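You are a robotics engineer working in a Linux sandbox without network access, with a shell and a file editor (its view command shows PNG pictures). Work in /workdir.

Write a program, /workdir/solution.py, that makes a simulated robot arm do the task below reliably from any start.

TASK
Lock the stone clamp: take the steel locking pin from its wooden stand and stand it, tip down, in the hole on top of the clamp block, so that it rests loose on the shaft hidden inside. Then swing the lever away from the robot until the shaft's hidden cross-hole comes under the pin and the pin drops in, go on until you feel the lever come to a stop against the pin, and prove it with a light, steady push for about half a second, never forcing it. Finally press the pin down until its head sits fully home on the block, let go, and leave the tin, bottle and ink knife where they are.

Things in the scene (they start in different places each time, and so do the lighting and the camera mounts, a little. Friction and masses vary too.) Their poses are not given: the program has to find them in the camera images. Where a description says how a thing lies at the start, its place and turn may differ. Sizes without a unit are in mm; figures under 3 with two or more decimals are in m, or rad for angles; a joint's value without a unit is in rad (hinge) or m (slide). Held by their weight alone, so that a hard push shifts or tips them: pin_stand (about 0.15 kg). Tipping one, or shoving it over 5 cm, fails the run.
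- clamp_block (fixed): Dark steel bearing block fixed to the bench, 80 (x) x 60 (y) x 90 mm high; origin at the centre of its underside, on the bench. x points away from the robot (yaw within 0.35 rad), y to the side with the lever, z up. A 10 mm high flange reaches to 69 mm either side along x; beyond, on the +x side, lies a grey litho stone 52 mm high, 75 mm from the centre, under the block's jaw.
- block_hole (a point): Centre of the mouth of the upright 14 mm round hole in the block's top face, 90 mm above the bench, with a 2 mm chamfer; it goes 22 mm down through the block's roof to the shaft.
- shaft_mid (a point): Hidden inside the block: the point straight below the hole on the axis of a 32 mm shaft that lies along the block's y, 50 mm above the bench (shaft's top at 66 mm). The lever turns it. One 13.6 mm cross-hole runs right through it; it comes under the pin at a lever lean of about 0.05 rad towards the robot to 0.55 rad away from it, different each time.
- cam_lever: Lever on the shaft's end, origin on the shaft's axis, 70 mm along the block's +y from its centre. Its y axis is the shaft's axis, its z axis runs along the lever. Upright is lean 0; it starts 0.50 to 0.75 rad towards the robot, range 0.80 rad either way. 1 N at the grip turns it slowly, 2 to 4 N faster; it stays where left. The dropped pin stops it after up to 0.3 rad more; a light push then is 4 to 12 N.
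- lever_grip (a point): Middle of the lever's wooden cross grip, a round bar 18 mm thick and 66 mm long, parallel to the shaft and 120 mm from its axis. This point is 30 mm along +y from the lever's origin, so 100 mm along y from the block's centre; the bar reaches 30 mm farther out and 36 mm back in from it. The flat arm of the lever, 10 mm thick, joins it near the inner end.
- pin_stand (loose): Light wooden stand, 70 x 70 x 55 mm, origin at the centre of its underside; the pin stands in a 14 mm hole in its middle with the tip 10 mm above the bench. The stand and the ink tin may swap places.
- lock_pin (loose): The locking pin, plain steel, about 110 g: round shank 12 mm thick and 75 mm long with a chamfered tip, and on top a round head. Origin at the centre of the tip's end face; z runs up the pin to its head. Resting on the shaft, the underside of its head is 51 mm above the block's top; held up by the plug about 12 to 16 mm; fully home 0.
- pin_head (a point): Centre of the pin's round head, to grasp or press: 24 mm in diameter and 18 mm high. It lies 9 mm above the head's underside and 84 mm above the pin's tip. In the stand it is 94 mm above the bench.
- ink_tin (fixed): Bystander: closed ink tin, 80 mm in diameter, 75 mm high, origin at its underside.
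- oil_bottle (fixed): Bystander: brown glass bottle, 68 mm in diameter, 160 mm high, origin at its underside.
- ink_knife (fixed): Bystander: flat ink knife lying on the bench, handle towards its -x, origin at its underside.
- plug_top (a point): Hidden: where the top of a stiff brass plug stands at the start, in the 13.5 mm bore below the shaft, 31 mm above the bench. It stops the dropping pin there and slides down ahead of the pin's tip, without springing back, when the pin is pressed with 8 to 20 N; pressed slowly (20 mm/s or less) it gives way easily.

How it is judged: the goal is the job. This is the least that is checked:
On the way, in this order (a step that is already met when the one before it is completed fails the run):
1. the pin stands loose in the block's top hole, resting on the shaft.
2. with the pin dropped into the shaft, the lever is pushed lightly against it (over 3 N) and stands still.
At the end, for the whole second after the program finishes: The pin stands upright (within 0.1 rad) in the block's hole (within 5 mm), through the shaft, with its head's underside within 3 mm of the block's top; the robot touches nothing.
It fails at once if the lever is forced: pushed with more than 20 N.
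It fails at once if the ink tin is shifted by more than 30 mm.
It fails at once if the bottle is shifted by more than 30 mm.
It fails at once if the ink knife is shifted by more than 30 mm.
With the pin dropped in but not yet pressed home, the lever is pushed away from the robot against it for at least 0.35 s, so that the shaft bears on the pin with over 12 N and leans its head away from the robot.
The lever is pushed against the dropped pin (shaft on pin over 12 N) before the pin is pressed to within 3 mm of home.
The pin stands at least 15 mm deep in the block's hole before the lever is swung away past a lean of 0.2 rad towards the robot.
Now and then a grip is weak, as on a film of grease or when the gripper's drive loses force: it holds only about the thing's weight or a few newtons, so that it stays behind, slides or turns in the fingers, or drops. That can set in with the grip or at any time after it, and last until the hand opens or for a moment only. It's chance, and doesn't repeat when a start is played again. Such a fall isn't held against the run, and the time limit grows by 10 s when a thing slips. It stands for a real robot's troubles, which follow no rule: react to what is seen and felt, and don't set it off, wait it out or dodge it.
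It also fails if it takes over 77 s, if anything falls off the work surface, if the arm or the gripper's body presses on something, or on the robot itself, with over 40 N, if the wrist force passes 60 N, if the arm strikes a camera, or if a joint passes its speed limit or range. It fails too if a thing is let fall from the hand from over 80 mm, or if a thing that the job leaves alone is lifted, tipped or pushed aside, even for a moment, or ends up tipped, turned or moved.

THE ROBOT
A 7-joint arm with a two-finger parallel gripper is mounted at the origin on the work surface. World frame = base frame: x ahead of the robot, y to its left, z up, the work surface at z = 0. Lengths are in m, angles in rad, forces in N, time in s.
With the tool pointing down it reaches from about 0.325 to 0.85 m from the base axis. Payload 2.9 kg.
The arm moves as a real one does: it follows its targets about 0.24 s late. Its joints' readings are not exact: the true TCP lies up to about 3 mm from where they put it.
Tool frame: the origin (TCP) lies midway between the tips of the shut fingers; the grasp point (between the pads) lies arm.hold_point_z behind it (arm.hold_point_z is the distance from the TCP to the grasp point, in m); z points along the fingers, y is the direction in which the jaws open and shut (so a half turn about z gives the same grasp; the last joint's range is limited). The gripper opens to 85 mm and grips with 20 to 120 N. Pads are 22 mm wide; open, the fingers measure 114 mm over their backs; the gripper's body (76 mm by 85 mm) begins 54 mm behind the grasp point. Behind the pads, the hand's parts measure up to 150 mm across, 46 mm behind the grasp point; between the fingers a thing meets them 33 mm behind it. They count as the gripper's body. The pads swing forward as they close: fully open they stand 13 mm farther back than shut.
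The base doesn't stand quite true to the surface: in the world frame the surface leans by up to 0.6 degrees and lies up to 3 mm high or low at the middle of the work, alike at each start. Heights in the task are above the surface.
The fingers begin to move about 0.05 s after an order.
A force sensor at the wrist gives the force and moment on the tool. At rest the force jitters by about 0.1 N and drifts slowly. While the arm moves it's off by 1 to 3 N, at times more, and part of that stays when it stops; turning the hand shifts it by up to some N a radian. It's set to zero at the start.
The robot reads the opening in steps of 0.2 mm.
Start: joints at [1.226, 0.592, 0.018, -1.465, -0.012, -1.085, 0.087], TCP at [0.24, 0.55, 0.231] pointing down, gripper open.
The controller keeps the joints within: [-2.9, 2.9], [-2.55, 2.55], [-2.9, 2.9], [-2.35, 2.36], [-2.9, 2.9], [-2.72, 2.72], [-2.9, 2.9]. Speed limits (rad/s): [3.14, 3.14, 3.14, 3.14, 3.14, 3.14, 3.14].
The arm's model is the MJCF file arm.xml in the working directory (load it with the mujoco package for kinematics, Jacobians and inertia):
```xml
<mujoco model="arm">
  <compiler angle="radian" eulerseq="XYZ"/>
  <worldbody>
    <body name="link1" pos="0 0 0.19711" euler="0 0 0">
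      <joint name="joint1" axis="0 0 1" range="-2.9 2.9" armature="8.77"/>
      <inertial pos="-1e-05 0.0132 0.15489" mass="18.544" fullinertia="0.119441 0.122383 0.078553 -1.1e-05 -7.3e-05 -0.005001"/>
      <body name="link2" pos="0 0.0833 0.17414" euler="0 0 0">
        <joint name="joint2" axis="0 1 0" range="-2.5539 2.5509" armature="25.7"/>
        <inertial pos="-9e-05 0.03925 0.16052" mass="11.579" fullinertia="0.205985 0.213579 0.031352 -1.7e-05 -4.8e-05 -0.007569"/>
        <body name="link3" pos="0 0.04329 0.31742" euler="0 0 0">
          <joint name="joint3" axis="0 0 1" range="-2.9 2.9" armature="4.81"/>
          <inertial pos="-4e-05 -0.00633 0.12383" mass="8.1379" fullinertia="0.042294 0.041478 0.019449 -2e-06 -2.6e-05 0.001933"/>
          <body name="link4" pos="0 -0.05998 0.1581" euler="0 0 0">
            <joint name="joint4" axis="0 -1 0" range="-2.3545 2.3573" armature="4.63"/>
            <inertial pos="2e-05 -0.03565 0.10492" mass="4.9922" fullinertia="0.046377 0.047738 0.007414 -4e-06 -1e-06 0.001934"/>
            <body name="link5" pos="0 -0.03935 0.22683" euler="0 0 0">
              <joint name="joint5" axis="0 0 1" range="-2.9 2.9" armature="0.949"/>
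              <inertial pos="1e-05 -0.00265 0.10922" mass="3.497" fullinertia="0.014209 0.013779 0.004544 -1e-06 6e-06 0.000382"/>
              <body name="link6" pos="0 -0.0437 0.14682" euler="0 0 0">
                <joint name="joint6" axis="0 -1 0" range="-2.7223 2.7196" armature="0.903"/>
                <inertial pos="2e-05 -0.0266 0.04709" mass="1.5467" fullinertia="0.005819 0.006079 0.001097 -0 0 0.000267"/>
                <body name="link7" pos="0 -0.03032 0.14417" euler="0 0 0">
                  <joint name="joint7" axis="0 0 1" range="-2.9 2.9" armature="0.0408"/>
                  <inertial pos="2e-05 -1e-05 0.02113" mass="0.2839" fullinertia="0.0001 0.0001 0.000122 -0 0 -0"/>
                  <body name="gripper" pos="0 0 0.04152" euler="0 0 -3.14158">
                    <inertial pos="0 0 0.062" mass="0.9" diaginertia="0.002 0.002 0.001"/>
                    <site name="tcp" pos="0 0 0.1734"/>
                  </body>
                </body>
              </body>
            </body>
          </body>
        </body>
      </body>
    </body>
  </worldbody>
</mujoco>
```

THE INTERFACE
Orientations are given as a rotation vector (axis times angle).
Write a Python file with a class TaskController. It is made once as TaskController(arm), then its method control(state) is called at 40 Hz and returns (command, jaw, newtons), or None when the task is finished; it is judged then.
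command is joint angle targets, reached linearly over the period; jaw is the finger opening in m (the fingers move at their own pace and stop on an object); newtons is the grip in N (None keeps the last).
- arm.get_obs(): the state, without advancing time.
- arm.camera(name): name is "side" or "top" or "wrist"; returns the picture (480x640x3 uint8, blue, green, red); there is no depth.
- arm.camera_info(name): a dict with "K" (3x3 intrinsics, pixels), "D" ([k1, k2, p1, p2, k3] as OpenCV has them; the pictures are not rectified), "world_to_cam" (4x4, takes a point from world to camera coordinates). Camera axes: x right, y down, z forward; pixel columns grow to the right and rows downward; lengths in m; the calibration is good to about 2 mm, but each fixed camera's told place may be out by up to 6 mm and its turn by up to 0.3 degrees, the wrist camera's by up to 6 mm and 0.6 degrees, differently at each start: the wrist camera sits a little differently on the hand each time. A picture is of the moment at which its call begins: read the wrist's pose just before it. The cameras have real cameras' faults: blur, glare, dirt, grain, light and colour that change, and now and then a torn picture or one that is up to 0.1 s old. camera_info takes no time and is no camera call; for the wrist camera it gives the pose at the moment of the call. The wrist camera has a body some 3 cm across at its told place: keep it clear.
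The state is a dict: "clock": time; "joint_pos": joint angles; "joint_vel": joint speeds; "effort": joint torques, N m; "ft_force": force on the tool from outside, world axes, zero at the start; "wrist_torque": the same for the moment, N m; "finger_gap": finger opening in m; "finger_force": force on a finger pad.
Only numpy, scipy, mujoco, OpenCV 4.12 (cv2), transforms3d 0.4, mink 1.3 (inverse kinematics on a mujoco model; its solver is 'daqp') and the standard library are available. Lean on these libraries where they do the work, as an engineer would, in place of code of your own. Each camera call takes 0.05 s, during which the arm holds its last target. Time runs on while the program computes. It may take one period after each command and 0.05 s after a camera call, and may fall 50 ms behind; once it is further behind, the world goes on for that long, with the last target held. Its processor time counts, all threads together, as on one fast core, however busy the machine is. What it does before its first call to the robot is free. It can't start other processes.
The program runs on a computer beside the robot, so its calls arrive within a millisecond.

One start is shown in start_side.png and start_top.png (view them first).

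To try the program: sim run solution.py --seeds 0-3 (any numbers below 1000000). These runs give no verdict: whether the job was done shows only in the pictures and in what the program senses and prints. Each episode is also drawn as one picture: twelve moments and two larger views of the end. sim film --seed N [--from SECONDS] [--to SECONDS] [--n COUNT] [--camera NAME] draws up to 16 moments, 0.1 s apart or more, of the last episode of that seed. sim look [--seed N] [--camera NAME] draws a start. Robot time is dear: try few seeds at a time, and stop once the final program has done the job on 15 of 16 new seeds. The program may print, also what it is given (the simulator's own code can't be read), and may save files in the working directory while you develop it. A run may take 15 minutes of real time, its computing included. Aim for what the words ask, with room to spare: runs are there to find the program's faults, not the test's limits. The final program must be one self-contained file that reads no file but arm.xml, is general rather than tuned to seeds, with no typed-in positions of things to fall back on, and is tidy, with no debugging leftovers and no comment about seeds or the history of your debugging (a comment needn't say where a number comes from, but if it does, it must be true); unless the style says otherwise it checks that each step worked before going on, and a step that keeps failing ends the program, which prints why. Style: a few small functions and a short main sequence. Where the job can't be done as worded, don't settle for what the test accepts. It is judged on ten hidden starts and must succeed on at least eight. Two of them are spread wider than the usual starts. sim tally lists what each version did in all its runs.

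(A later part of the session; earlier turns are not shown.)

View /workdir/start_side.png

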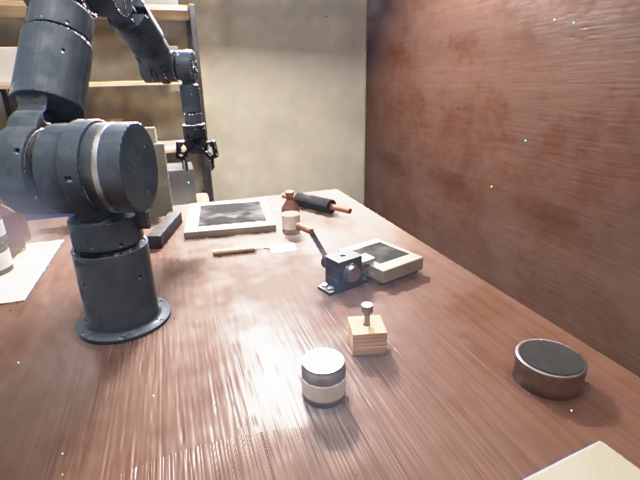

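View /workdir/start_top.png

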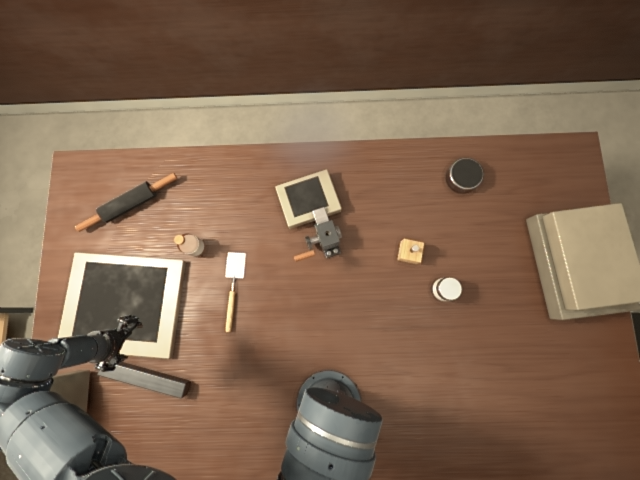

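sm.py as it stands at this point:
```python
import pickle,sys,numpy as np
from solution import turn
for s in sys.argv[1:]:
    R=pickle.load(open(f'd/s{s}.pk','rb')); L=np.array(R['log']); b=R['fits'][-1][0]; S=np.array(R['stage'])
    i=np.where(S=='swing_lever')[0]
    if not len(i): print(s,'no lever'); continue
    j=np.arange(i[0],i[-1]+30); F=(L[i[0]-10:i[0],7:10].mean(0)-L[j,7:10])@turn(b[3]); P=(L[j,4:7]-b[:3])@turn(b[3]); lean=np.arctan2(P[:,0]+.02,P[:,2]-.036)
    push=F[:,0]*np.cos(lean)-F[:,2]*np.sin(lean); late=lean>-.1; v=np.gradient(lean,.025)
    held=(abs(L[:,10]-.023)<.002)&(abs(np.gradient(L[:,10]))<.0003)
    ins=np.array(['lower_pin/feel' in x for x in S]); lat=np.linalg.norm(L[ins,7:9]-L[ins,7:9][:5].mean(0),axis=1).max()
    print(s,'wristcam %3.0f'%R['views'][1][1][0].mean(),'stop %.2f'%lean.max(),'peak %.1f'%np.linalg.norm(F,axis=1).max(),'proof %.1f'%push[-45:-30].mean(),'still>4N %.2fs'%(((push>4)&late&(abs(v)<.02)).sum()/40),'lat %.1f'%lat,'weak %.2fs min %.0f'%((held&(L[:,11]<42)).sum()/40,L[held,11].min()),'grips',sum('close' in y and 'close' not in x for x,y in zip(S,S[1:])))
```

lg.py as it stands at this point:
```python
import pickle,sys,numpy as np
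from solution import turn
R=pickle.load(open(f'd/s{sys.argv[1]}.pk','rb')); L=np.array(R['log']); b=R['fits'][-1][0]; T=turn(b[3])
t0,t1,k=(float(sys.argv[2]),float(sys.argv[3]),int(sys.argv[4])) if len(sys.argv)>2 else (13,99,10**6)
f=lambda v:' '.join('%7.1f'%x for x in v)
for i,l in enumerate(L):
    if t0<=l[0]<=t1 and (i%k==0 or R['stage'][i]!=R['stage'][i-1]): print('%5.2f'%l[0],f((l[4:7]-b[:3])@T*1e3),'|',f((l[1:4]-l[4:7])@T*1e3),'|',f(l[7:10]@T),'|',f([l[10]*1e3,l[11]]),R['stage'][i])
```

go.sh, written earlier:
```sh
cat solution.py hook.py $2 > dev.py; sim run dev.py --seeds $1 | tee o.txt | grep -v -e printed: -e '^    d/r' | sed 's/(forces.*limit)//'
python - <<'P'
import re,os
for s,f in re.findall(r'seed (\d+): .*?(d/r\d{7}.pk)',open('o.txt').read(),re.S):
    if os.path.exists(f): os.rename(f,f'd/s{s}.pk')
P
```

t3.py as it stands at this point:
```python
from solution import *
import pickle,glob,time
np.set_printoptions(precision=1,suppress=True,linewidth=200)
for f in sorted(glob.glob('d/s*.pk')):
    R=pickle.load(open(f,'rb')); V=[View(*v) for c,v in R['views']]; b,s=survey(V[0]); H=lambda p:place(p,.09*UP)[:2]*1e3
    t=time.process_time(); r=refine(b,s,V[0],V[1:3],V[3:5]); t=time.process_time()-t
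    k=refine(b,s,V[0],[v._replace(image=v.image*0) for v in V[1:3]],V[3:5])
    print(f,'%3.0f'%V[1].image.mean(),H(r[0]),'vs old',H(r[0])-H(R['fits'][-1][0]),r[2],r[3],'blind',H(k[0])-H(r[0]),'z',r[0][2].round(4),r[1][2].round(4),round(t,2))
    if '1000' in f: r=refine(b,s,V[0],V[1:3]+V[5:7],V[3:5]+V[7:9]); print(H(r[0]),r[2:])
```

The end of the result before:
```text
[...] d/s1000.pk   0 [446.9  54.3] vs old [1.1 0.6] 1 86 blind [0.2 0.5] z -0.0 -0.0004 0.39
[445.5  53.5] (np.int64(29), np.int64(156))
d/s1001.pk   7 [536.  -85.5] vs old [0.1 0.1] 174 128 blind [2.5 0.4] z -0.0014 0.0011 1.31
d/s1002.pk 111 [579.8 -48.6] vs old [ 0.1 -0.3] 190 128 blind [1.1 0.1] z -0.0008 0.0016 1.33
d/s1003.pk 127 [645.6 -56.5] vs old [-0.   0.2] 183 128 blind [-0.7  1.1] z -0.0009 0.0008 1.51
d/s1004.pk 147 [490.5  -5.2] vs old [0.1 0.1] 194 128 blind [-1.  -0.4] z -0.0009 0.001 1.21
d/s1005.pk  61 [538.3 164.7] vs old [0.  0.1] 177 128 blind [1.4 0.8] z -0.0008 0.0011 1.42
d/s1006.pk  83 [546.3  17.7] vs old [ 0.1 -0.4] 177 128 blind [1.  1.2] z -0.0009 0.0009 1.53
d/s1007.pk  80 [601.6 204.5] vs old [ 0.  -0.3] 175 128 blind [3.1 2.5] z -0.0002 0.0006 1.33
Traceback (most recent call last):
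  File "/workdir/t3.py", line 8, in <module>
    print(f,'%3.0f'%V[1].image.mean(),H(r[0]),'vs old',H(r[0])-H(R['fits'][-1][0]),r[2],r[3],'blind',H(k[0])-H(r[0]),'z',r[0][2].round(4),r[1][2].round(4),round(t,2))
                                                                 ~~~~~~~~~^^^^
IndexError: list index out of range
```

```bash
cd /workdir; sed -i "s/^    t=time.process_time(); r=/    if not R['fits']: continue\n&/" t3.py; python t3.py | tail -n +11
```

```text
d/s12.pk   1 [456.9 161. ] vs old [-0.  -0.4] 138 120 blind [4.  3.2] z -0.0003 0.0005 1.66
d/s14.pk  94 [684.9   2.3] vs old [ 0.2 -0.1] 192 128 blind [-0.8  3.6] z -0.0009 0.0014 1.18
d/s22.pk   0 [639.7  76.8] vs old [ 2.7 -1.3] 12 77 blind [ 4.6 -0.6] z 0.0005 -0.0003 0.46
d/s28.pk  68 [577.7 196. ] vs old [ 0.  -0.2] 178 128 blind [1.5 3.8] z -0.0005 0.0006 1.29
d/s4.pk 108 [534.3 157.1] vs old [-0.1  0. ] 184 128 blind [0.1 2.8] z -0.0012 0.0007 1.54
d/s5.pk   1 [510.6  42.3] vs old [-0.2 -0.2] 134 120 blind [ 1.8 -0.1] z -0.0009 0.0005 1.94
d/s6.pk 109 [553.3  46.6] vs old [ 0.1 -0.2] 178 128 blind [1.6 0.2] z -0.0006 0.0014 1.33
d/s7.pk  46 [616.1  20.6] vs old [0.1 0. ] 188 128 blind [1.7 0.7] z -0.0002 0.0003 1.15
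d/s8.pk  85 [602.2 190.2] vs old [ 0.1 -0.2] 177 128 blind [5.9 0.5] z -0.0002 0.0008 1.32
```

```bash
cd /workdir; sed -i 's/80), 0.15))/80), 0.02))/' solution.py; python t3.py | grep -A1 -E 's(1|22|1000|12|5)\.pk'
```

```text
d/s1.pk   0 [588.4 198.6] vs old [ 0.3 -0.1] 105 115 blind [2.8 5.3] z -0.0 0.0001 1.44
d/s1000.pk   0 [446.7  54.7] vs old [0.9 0.9] 11 88 blind [0.4 0.3] z 0.0 -0.0005 1.04
[445.4  53. ] (np.int64(75), np.int64(175))
--
d/s12.pk   1 [456.9 161. ] vs old [-0.  -0.4] 138 120 blind [4.  3.2] z -0.0003 0.0005 1.55
d/s14.pk  94 [684.9   2.3] vs old [ 0.2 -0.1] 192 128 blind [-0.8  3.6] z -0.0009 0.0014 1.17
d/s22.pk   0 [639.1  76.9] vs old [ 2.1 -1.2] 30 78 blind [ 5.5 -0.5] z -0.0001 0.0005 1.95
d/s28.pk  68 [577.7 196. ] vs old [ 0.  -0.2] 178 128 blind [1.5 3.8] z -0.0005 0.0006 1.32
--
d/s5.pk   1 [510.6  42.3] vs old [-0.2 -0.2] 134 120 blind [ 1.8 -0.1] z -0.0009 0.0005 1.66
d/s6.pk 109 [553.3  46.6] vs old [ 0.1 -0.2] 178 128 blind [1.6 0.2] z -0.0006 0.0014 1.28
```

```bash
cd /workdir; bash go.sh 22,1000,1007 | grep -v drawn; python sm.py 22 1000 1007; sed -n '/^class Hand/,$p' solution.py; awk 'length>120' solution.py
```

```text
seed 22: ran (64.98 s, 1.12 s of it while the program computed)
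  peaks : {'wrist_N': 28.24, 'joint_speed': 0.77}
    fit [638.9  78.4  -0.6 114.9  -0.    1.4] [ 443.2 -341.5    0.3] 27 76
    fit [635.8  81.1  -1.3  88.3  -1.   -0. ] [ 443.3 -341.4    2. ] 51 164
    touch t=35.5 z=160.6 
    touch t=40.2 z=136.5 
    touch t=58.5 z=109.6 
    touch t=62.5 z=91.5 
    The clamp is locked.
seed 1000: ran (61.73 s, 1.05 s of it while the program computed)
  peaks : {'wrist_N': 41.77, 'joint_speed': 0.78}
    fit [ 446.5   54.     0.1 -207.5    0.4   -0.9] [ 568.9 -281.8   -0.5] 9 88
    fit [ 445.7   53.4    0.4 -200.1    4.9   -2.3] [ 568.9 -281.5   -0.7] 52 175
    touch t=34.1 z=132.7 
    touch t=55.8 z=109.1 
    touch t=59.3 z=90.9 
    The clamp is locked.
seed 1007: ran (51.19 s, 0.42 s of it while the program computed)
  peaks : {'wrist_N': 29.03, 'joint_speed': 0.77}
    fit [ 601.2  205.4   -0.1 -213.2   10.2    4.5] [ 436.7 -324.1    0.6] 175 128
    touch t=25.6 z=135.6 
    touch t=44.8 z=110.4 
    touch t=48.8 z=92.2 
    The clamp is locked.
3 run
22 wristcam   0 stop 0.21 peak 7.3 proof 6.5 still>4N 0.62s lat 2.1 weak 0.00s min 49 grips 1
1000 wristcam   0 stop 0.50 peak 7.6 proof 7.2 still>4N 0.60s lat 0.9 weak 7.35s min 41 grips 1
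1007 wristcam  79 stop 0.28 peak 7.3 proof 6.8 still>4N 0.60s lat 2.1 weak 0.00s min 49 grips 1
class Hand:
    """Moves the tool. Whatever takes time is a generator that yields once per control period."""

    def __init__(self, arm):
        model, state = mujoco.MjModel.from_xml_path("arm.xml"), arm.get_obs()
        self.arm, self.jaw, self.forces = arm, 0.085, deque(maxlen=10)
        self.command, self.measured = mink.Configuration(model, state["joint_pos"]), mink.Configuration(model)
        self.tool_task = mink.FrameTask("tcp", "site", position_cost=1.0, orientation_cost=0.5)
        self.elbow_task = mink.PostureTask(model, cost=[0, 0, 0.05, 0, 0, 0, 0])
        self.elbow_task.set_target_from_configuration(self.command)
        self.limits = [mink.ConfigurationLimit(model, min_distance_from_limits=0.05),
                       mink.VelocityLimit(model, {model.joint(i).name: 2.6 for i in range(model.njnt)})]
        self.sense(state)
        self.target = self.position
        self.rotation = self.command.get_transform_frame_to_world("tcp", "site").rotation().as_matrix()

    def sense(self, state):
        self.clock = state["clock"]
        self.measured.update(state["joint_pos"])
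        self.position = self.measured.get_transform_frame_to_world("tcp", "site").translation()
        self.forces.append(np.array(state["ft_force"]))
        self.holding = abs(state["finger_gap"] - HEAD_WIDTH) < 0.006

    def force(self, samples=10):
        return np.mean(list(self.forces)[-samples:], axis=0)

    def aim(self, target):
        self.target = np.array(target)
        self.tool_task.set_target(
            mink.SE3.from_rotation_and_translation(mink.SO3.from_matrix(self.rotation), self.target))
        speed = mink.solve_ik(self.command, [self.tool_task, self.elbow_task], DT, "daqp", 1e-4, limits=self.limits)
        self.command.integrate_inplace(speed, DT)

    def move(self, goal, rotation=None, speed=0.25, spin=1.4, settle=0.0):
        """Smooth straight move within the given mean speed and rate of turn."""
        start, base = self.target, self.rotation
        swing = Rotation.from_matrix((base if rotation is None else rotation) @ base.T).as_rotvec()
        seconds = 0.3 + max(np.linalg.norm(goal - start) / speed, np.linalg.norm(swing) / spin)
        for u in np.linspace(0, 1, round(seconds / DT) + 1)[1:]:
            u = u ** 3 * (10 - 15 * u + 6 * u * u)
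            self.rotation = Rotation.from_rotvec(u * swing).as_matrix() @ base
            self.aim(start + u * (goal - start))
            yield
        yield from wait(settle)

    def rise(self, height=CLEAR, speed=0.2, settle=0.0):
        yield from self.move(np.r_[self.target[:2], height], speed=speed, settle=settle)

    def unstick(self):
        """Lift a few millimetres gently: the joints stick on reversing, and a fast start swerves."""
        height = self.position[2]
        for lead in np.linspace(0.007, 0.02, 100):
            if self.position[2] > height + 0.004:
                break
            self.aim(np.r_[self.target[:2], min(self.target[2] + 0.002, height + lead)])
            yield

    def close(self):
        """Shut on the pin's head; if that is not what the fingers meet, open again and return False."""
        self.jaw = 0.0
        yield from wait(0.4)
        found = self.holding
        if not found:
            yield from self.open()
        return found

    def open(self):
        self.jaw = 0.05
        yield from wait(0.3)


def wait(seconds):
    for _ in range(round(seconds / DT)):
        yield


def look(hand, spot, yaw):
    """Wrist picture taken with the camera plumb above a spot."""
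    camera = np.linalg.inv(hand.arm.camera_info("wrist")["world_to_cam"])[:3, 3]
    mount = hand.rotation.T @ (camera - hand.position)
    goal = (spot - down(yaw) @ mount)[:2]
    goal *= min(1, REACH / np.linalg.norm(goal))
    yield from hand.move(np.r_[goal, CLEAR], down(yaw), settle=0.6)
    return snap(hand.arm, "wrist")


def feel(hand, direction, distance, speed, newtons, zero, give=0.0):
    """Advance until resisted with the given force, ease off and return where; None if never resisted.

    The hand slows as the force builds, and yields sideways at `give` m/s per newton.
    """
    start = hand.position
    while (hand.position - start) @ direction < distance:
        force = hand.force(2) - zero
        resistance = -force @ direction
        if resistance > newtons:
            touched = hand.position
            hand.aim(hand.target + direction * ((touched - hand.target) @ direction - 0.001))
            return touched
        sideways = force + resistance * direction
        sideways -= np.clip(sideways, -1.0, 1.0)
        pace = speed * np.clip(1.2 - resistance / newtons, 0.2, 1)
        hand.aim(hand.target + DT * (pace * direction + give * np.clip(sideways, -5, 5)))
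        yield
    return None


# ---------------------------------------------------------------- steps

def locate(hand, top, block, stand):
    """Refine the rough poses. Views from opposite turns of the hand reveal the camera's mount error.

    If shadow keeps hiding the stone from the wrist, the top picture ties the block to the stand.
    """
    block_views, stand_views = [], []
    for yaw, over_stone in (1.5, [0.11, 0.02, 0]), (0.9, [0.13, 0.02, 0]):
        for side in 1, -1:
            block_views.append((yield from look(hand, place(block, over_stone), side * yaw)))
        for side in -1, 1:
            stand_views.append((yield from look(hand, stand[:3], side * yaw)))
        *poses, on_stone, on_stand = refine(block, stand, top, block_views, stand_views)
        sound = on_stand > 50 and np.abs(np.subtract(poses, [block, stand])[:, :3]).max() < 0.03
        if sound and on_stone > 50:
            break
    if not sound:
        raise Failure("the wrist pictures do not fit the stone and the stand")
    return poses


def draw_pin(hand, stand):
    """Lift the pin out of its stand. Returns its tip's offset from the TCP; None if it isn't there."""
    grasp = place(stand, (HEAD_IN_STAND - hand.arm.hold_point_z) * UP)
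    yield from hand.open()
    yield from hand.move(np.r_[grasp[:2], CLEAR], down(bearing(stand) + np.pi / 2))
    yield from hand.move(grasp, speed=0.1, settle=0.4)
    found = yield from hand.close()
    yield from hand.unstick()
    yield from hand.rise(grasp[2] + 0.11, speed=0.12)
    return (hand.arm.hold_point_z - HEAD_TO_TIP) * UP if found else None


def pick_up_fallen(hand, pin, block):
    """Grip a lying pin by its head and tip the hand to bring it upright. Returns as draw_pin does."""
    grasp, outward = np.r_[pin[:2], 0.003], down(bearing(pin))
    yield from hand.open()
    yield from hand.move(np.r_[pin[:2], CLEAR], outward, speed=0.35)
    yield from hand.move(grasp + 0.1 * UP, down(pin[3] + np.pi), settle=0.5)
    if (yield from feel(hand, -UP, hand.position[2] - 0.013, 0.035, 8, hand.force())) is not None:
        raise Failure("something is in the way of the fallen pin")
    yield from hand.move(grasp, settle=0.2)
    found = yield from hand.close()
    head = hand.rotation.T @ UP * (HEAD_WIDTH / 2 - hand.position[2])
    yield from hand.rise()
    yield from hand.move(hand.target, outward)
    if not found:
        return None
    upright = Rotation.from_rotvec([np.pi / 2 - LYING_SLOPE, 0, 0]).as_matrix() @ down(np.pi / 2)
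    beside = np.r_[block[0], block[1] - 0.08, CLEAR + 0.02]
    yield from hand.move(beside, down(np.pi / 2))
    yield from hand.move(beside, upright, spin=0.8)
    return upright @ head - HEAD_TO_TIP * UP


def lower_pin(hand, block, tip):
    """Lower the pin through the block's hole, pecking in rings if it misses. True if it rests on the shaft."""
    mouth = place(block, BLOCK_TOP * UP) - tip
    yield from hand.move(mouth + 0.03 * UP)
    if not hand.holding:
        return False
    yield from wait(0.6)
    zero = hand.force()
    for radius, angle in PECKS:
        touched = yield from feel(hand, -UP, hand.position[2] - mouth[2] + 0.034, 0.015, 4, zero, give=0.001)
        if not hand.holding:  # if it fell into the hole, the shut fingers have met its head
            return touched is not None and abs(touched[2] - (SHAFT_TOP + HEAD_TO_TIP + 0.014)) < 0.012
        if hand.position[2] < mouth[2] - 0.012:
            return True
        yield from hand.unstick()
        spot = np.r_[(mouth + radius * turn(-angle) @ hand.rotation[:, 1])[:2], hand.target[2]]
        length = np.linalg.norm(spot - hand.target)
        if (yield from feel(hand, (spot - hand.target) / length, length - 0.002, 0.01, 3, zero)) is not None:
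            yield from hand.move(touched)  # the hole's wall: the pin is in, but has slid down in the fingers
            return True
        hand.aim(spot)
    raise Failure("the pin does not find the hole")


def stand_pin(hand, block, stand, search):
    """Stand the pin loose on the shaft, fetching it again whenever it slips from the fingers."""
    fallen = None
    for _ in range(5):
        tip = yield from (draw_pin(hand, stand) if fallen is None else pick_up_fallen(hand, fallen, block))
        if fallen is None and tip is not None and not hand.holding:
            continue  # it stayed behind in the stand
        placed = tip is not None and (yield from lower_pin(hand, block, tip))
        yield from wait(0.2)
        yield from hand.open()
        yield from hand.rise(CLEAR + 0.01)
        if hand.rotation[2, 2] > -0.9:
            yield from hand.move(hand.target, down(np.pi / 2), spin=0.8)
        if placed:
            return
        fallen = yield from search()
    raise Failure("the pin keeps slipping away or cannot be found")


def swing_lever(hand, block):
    """Push the grip along its arc with the shut fingers until the pin stops it, then prove the stop."""
    def behind_bar(lean):
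        return place(block, [LEVER_LENGTH * np.sin(lean) - BAR_RADIUS - PAD_WIDTH / 2, LEVER_Y,
                             SHAFT_AXIS + LEVER_LENGTH * np.cos(lean) - 0.014])

    lean, hand.jaw = -0.9, 0.0
    yield from hand.move(np.r_[behind_bar(lean)[:2], CLEAR], down(block[3]))
    yield from hand.move(behind_bar(lean), speed=0.12, settle=0.7)
    zero, proved, deadline = hand.force(), 0.0, hand.clock + 22
    while proved < 0.5:
        load = zero - hand.force(2)
        if np.linalg.norm(load) > 15 or lean > 0.9 or hand.clock > deadline:
            raise Failure("the lever does not come to a light, steady stop")
        push = load @ turn(block[3]) @ [np.cos(lean), 0, -np.sin(lean)]
        free_speed = np.interp(lean, [-0.25, -0.1], [0.25, 0.1])
        lean += DT * (free_speed if push < 4.5 else 0.005 * (PROOF_FORCE - push))
        proved = proved + DT if abs(push - PROOF_FORCE) < 1.5 else 0.0
        hand.aim(behind_bar(lean))
        yield
    yield from hand.move(hand.target - turn(block[3]) @ [0.012, 0, 0], speed=0.1, settle=0.2)
    yield from hand.rise()


def press_pin(hand, block):
    """Press the dropped pin to its hard stop, and compare its height with the block's top by touch."""
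    home = place(block, (BLOCK_TOP + HEAD_HEIGHT) * UP)
    for newtons in HOME_FORCE, HOME_FORCE + 5:
        yield from hand.move(np.r_[home[:2], CLEAR])
        yield from hand.move(home + 0.06 * UP, settle=0.6)
        zero = hand.force()
        if (yield from feel(hand, -UP, 0.032, 0.025, 6, zero)) is not None:
            raise Failure("the pin has not dropped into the shaft")
        head = yield from feel(hand, -UP, 0.038, 0.01, newtons, zero, give=0.0003)
        yield from hand.unstick()
        yield from hand.move(hand.target - turn(block[3]) @ [0.03, 0, 0], speed=0.1, settle=0.2)
        top = yield from feel(hand, -UP, hand.position[2] - BLOCK_TOP + 0.01, 0.015, 5, zero)
        yield from hand.rise(settle=0.3)
        if head is not None and top is not None and abs(head[2] - top[2] - HEAD_HEIGHT) < 0.0015:
            return
    raise Failure("the pin does not go fully home")


def main(hand):
    start, top = (hand.target, hand.rotation), snap(hand.arm, "top")
    rough = survey(top)
    block, stand = yield from locate(hand, top, *rough)

    def search():
        """Look for a fallen pin from the start pose, where the arm's shadows are as they were."""
        yield from hand.move(*start, speed=0.35, settle=0.3)
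        pin = find_fallen(top, snap(hand.arm, "top"), *rough)
        if pin is not None:
            pin[:2] += np.subtract([block, stand], rough).mean(axis=0)[:2]  # the top camera's error
        return pin

    yield from stand_pin(hand, block, stand, search)
    yield from swing_lever(hand, block)
    yield from press_pin(hand, block)
    print("The clamp is locked.")


class TaskController:
    def __init__(self, arm):
        self.hand = Hand(arm)
        self.steps = main(self.hand)

    def control(self, state):
        self.hand.sense(state)
        try:
            next(self.steps)
        except StopIteration:
            return None
        except Failure as failure:
            print("Stopped:", failure)
            return None
        return self.hand.command.q, self.hand.jaw, GRIP_FORCE
```

```bash
cd /workdir; python lg.py 1000 55.3 56.6 2; python lg.py 1000 59.1 60 3
```

```text
55.30    -0.6    -0.3   111.6 |    -0.1    -0.3    -2.4 |    -4.5    -3.8     9.2 |    -0.0     4.5 press_pin/feel/feel
55.35    -0.6    -0.3   111.2 |    -0.1    -0.3    -2.4 |    -4.9    -3.5     9.2 |    -0.0     4.6 press_pin/feel/feel
55.40    -0.6    -0.3   110.8 |    -0.1    -0.3    -2.4 |    -4.7    -3.7     9.4 |    -0.0     4.6 press_pin/feel/feel
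55.45    -0.6    -0.3   110.4 |    -0.1    -0.3    -2.4 |    -4.9    -3.9     9.1 |    -0.0     4.6 press_pin/feel/feel
55.50    -0.7    -0.4   110.0 |    -0.1    -0.3    -2.4 |    -4.8    -3.5     9.0 |    -0.0     4.5 press_pin/feel/feel
55.55    -0.7    -0.4   109.6 |    -0.1    -0.2    -2.4 |    -4.6    -3.8     9.1 |    -0.0     4.5 press_pin/feel/feel
55.60    -0.7    -0.4   109.2 |    -0.1    -0.2    -2.4 |    -4.4    -3.6     9.1 |    -0.0     4.5 press_pin/feel/feel
55.65    -0.7    -0.4   108.9 |    -0.1    -0.2    -2.4 |    -5.8    -3.5    15.1 |     0.0     7.7 press_pin/feel/feel
55.70    -0.7    -0.4   108.8 |    -0.2    -0.2    -2.6 |    -6.9    -3.0    20.5 |     0.0    10.2 press_pin/feel/feel
55.75    -0.7    -0.4   108.7 |    -0.2    -0.2     3.0 |    -8.7    -2.7    28.5 |     0.0    14.1 press_pin/unstick
55.80    -0.7    -0.4   108.6 |    -0.3    -0.2     7.1 |   -10.0    -2.6    33.0 |     0.0    16.4 press_pin/unstick
55.85    -0.7    -0.4   108.6 |    -0.3    -0.2     7.6 |   -10.1    -2.5    33.5 |     0.0    16.6 press_pin/unstick
55.90    -0.7    -0.4   108.6 |    -0.3    -0.2     7.9 |   -10.0    -2.6    33.2 |     0.0    16.5 press_pin/unstick
55.95    -0.7    -0.4   108.6 |    -0.3    -0.2     8.1 |   -10.0    -2.5    33.3 |     0.0    16.5 press_pin/unstick
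56.00    -0.7    -0.4   108.6 |    -0.3    -0.2     8.4 |   -10.0    -2.7    32.8 |     0.0    16.3 press_pin/unstick
56.05    -0.7    -0.4   108.7 |    -0.2    -0.2     8.5 |    -7.5    -2.8    22.1 |     0.0    11.0 press_pin/unstick
56.10    -0.8    -0.4   108.9 |    -0.2    -0.2     8.6 |    -2.4    -3.5     6.5 |     0.0     3.1 press_pin/unstick
56.15    -1.2    -0.7   109.1 |     0.3     0.1     8.6 |    -1.8    -4.4    -0.1 |     0.0     0.0 press_pin/unstick
56.20    -2.1    -1.1   109.5 |     1.1     0.6     8.5 |    -2.4    -4.7    -0.2 |     0.0     0.0 press_pin/unstick
56.25    -2.9    -1.5   110.3 |     2.0     0.9     8.0 |    -2.4    -4.6     0.8 |     0.0     0.0 press_pin/unstick
56.30    -3.7    -1.9   111.4 |     2.8     1.3     7.2 |    -2.7    -4.9     0.5 |     0.0     0.0 press_pin/unstick
56.35    -3.7    -2.0   112.7 |     2.7     1.4     5.9 |    -2.3    -4.4    -0.1 |     0.0     0.0 press_pin/move
56.40    -3.7    -2.0   114.0 |     2.3     1.4     4.7 |    -2.2    -4.0     0.1 |     0.0     0.0 press_pin/move
56.45    -3.7    -2.0   115.1 |     0.9     1.4     3.6 |    -1.7    -4.5    -0.6 |     0.0     0.0 press_pin/move
56.50    -3.4    -1.9   116.1 |    -2.1     1.3     2.6 |    -2.7    -5.0    -0.4 |     0.0     0.0 press_pin/move
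56.55    -2.4    -1.5   117.0 |    -6.7     0.9     1.7 |    -1.9    -4.9    -0.0 |     0.0     0.0 press_pin/move
56.60    -2.3    -1.4   117.6 |   -11.3     0.8     1.1 |    -2.0    -4.6    -0.1 |     0.0     0.0 press_pin/move
59.10   -31.2    -0.5    92.8 |     0.3    -0.1    -3.8 |    -2.2    -4.4     0.0 |     0.0     0.0 press_pin/feel/feel
59.17   -31.2    -0.5    91.7 |     0.3    -0.1    -3.7 |    -2.0    -4.7     0.4 |     0.0     0.0 press_pin/feel/feel
59.25   -31.2    -0.5    90.6 |     0.3    -0.1    -3.6 |    -2.2    -4.3     4.6 |     0.0     2.3 press_pin/feel/feel
59.27   -31.2    -0.5    90.5 |     0.3    -0.1     1.0 |    -7.5    -3.6    18.6 |     0.0     9.1 press_pin/rise/move
59.33   -31.2    -0.5    90.4 |     0.3    -0.1     1.7 |    -8.5    -3.7    32.2 |     0.0    16.0 press_pin/rise/move
59.40   -31.2    -0.5    90.4 |     0.3    -0.1     5.6 |   -10.1    -2.2    39.6 |     0.0    19.7 press_pin/rise/move
59.48   -31.2    -0.5    90.4 |     0.3    -0.1    14.0 |   -10.8    -1.9    41.4 |     0.0    20.6 press_pin/rise/move
59.55   -31.2    -0.5    90.4 |     0.3    -0.1    27.0 |   -10.2    -2.6    37.2 |     0.0    18.6 press_pin/rise/move
59.62   -32.5    -1.0    91.3 |     1.5     0.4    42.5 |    -2.3    -4.4    -1.9 |     0.0     0.0 press_pin/rise/move
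59.70   -36.6    -3.4    97.3 |     5.6     2.8    54.2 |    -1.3    -3.5    -1.1 |     0.0     0.0 press_pin/rise/move
59.77   -37.7    -4.3   107.8 |     6.8     3.7    60.7 |    -3.1    -4.7    -1.0 |     0.0     0.0 press_pin/rise/move
59.85   -36.1    -3.9   122.3 |     5.1     3.3    60.5 |    -1.1    -5.6    -1.3 |     0.0     0.0 press_pin/rise/move
59.92   -34.7    -3.7   138.1 |     3.8     3.2    54.7 |    -0.7    -3.6    -0.6 |     0.0     0.0 press_pin/rise/move
60.00   -33.6    -3.6   153.7 |     2.7     3.0    44.5 |    -2.4    -3.6     2.2 |     0.0     0.0 press_pin/rise/move
```

```bash
cd /workdir; python - <<'E'
s=open('solution.py').read()
a='''        top = yield from feel(hand, -UP, hand.position[2] - BLOCK_TOP + 0.01, 0.015, 5, zero)
'''
assert a in s
s=s.replace(a,'''        yield from hand.move(np.r_[hand.target[:2], BLOCK_TOP + 0.009], speed=0.04, settle=0.3)
        top = yield from feel(hand, -UP, hand.position[2] - BLOCK_TOP + 0.01, 0.007, 5, zero)
''')
open('solution.py','w').write(s)
E
md5sum solution.py; bash go.sh 2000-2007 | grep -v drawn; python sm.py $(seq 2000 2007)
```

```text
26dcefc813a0c03ffa2ee79a38e1766a  solution.py
seed 2000: ran (52.97 s, 0.39 s of it while the program computed)
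  peaks : {'wrist_N': 29.65, 'joint_speed': 0.78}
    fit [604.7 -11.   -0.5   4.3   9.6   4.7] [ 433.7 -308.3    1.2] 180 128
    touch t=24.6 z=134.8 
    touch t=46.3 z=109.0 
    touch t=50.5 z=90.9 
    The clamp is locked.
seed 2001: ran (53.7 s, 0.45 s of it while the program computed)
  peaks : {'wrist_N': 28.42, 'joint_speed': 0.79}
    fit [623.5  91.5  -0.8 324.1  13.1   8.5] [ 480.9 -167.2    1.1] 103 112
    touch t=23.9 z=134.3 
    touch t=47.0 z=109.7 
    touch t=51.2 z=91.5 
    The clamp is locked.
seed 2002: ran (50.41 s, 0.43 s of it while the program computed)
  peaks : {'wrist_N': 28.58, 'joint_speed': 0.77}
    fit [ 609.5   18.6   -0.6 -245.9    8.8    3.1] [ 540.1 -333.2    0.7] 182 128
    touch t=24.7 z=134.4 
    touch t=43.8 z=109.2 
    touch t=48.0 z=91.1 
    The clamp is locked.
seed 2003: ran (53.36 s, 0.38 s of it while the program computed)
  peaks : {'wrist_N': 28.76, 'joint_speed': 0.77}
    fit [604.2 130.2  -0.4 348.9   9.1   1.9] [ 383.3 -356.7    0.1] 183 128
    touch t=25.7 z=135.0 
    touch t=46.8 z=109.9 
    touch t=50.9 z=91.7 
    The clamp is locked.
seed 2004: ran (48.37 s, 0.47 s of it while the program computed)
  peaks : {'wrist_N': 30.58, 'joint_speed': 0.77}
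    fit [523.2 150.3  -1.5 119.9   8.7   6.5] [ 598.2 -183.3    1.8] 123 93
    touch t=23.6 z=135.3 
    touch t=42.0 z=109.8 
    touch t=45.9 z=91.6 
    The clamp is locked.
seed 2005: ran (50.43 s, 0.4 s of it while the program computed)
  peaks : {'wrist_N': 28.5, 'joint_speed': 0.77}
    fit [608.1 154.7  -1.7 283.2   4.2   7.4] [ 474.  -361.     1.9] 122 120
    touch t=25.4 z=137.0 
    touch t=43.8 z=110.0 
    touch t=48.0 z=91.9 
    The clamp is locked.
seed 2006: ran (50.33 s, 0.33 s of it while the program computed)
  peaks : {'wrist_N': 30.02, 'joint_speed': 0.77}
    fit [511.8 132.6  -0.6 -95.4  11.1  -0.4] [ 492.1 -301.8    0.7] 187 128
    touch t=24.4 z=135.0 
    touch t=44.0 z=109.7 
    touch t=47.9 z=91.6 
    The clamp is locked.
seed 2007: ran (56.56 s, 0.38 s of it while the program computed)
  peaks : {'wrist_N': 32.55, 'joint_speed': 0.8}
    fit [496.5  56.6  -1.  114.2   8.7   3.3] [ 360.7 -226.9    1. ] 194 128
    touch t=28.4 z=134.5 
    touch t=50.2 z=109.2 
    touch t=54.1 z=91.0 
    The clamp is locked.
8 run
2000 wristcam  73 stop 0.54 peak 7.0 proof 6.8 still>4N 0.62s lat 1.4 weak 0.00s min 49 grips 1
2001 wristcam   0 stop 0.68 peak 7.2 proof 6.9 still>4N 0.62s lat 1.4 weak 0.00s min 49 grips 1
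2002 wristcam 104 stop 0.26 peak 7.4 proof 6.6 still>4N 0.62s lat 1.4 weak 0.00s min 49 grips 1
2003 wristcam  37 stop 0.49 peak 7.3 proof 6.8 still>4N 0.57s lat 2.1 weak 0.00s min 49 grips 1
2004 wristcam   2 stop 0.22 peak 7.9 proof 6.8 still>4N 0.57s lat 1.0 weak 0.00s min 49 grips 1
2005 wristcam   1 stop 0.25 peak 7.8 proof 6.9 still>4N 0.57s lat 0.9 weak 0.00s min 49 grips 1
2006 wristcam 106 stop 0.33 peak 7.1 proof 6.5 still>4N 0.68s lat 1.4 weak 0.00s min 49 grips 1
2007 wristcam 107 stop 0.55 peak 7.3 proof 7.0 still>4N 0.60s lat 1.2 weak 0.85s min 1 grips 2
```

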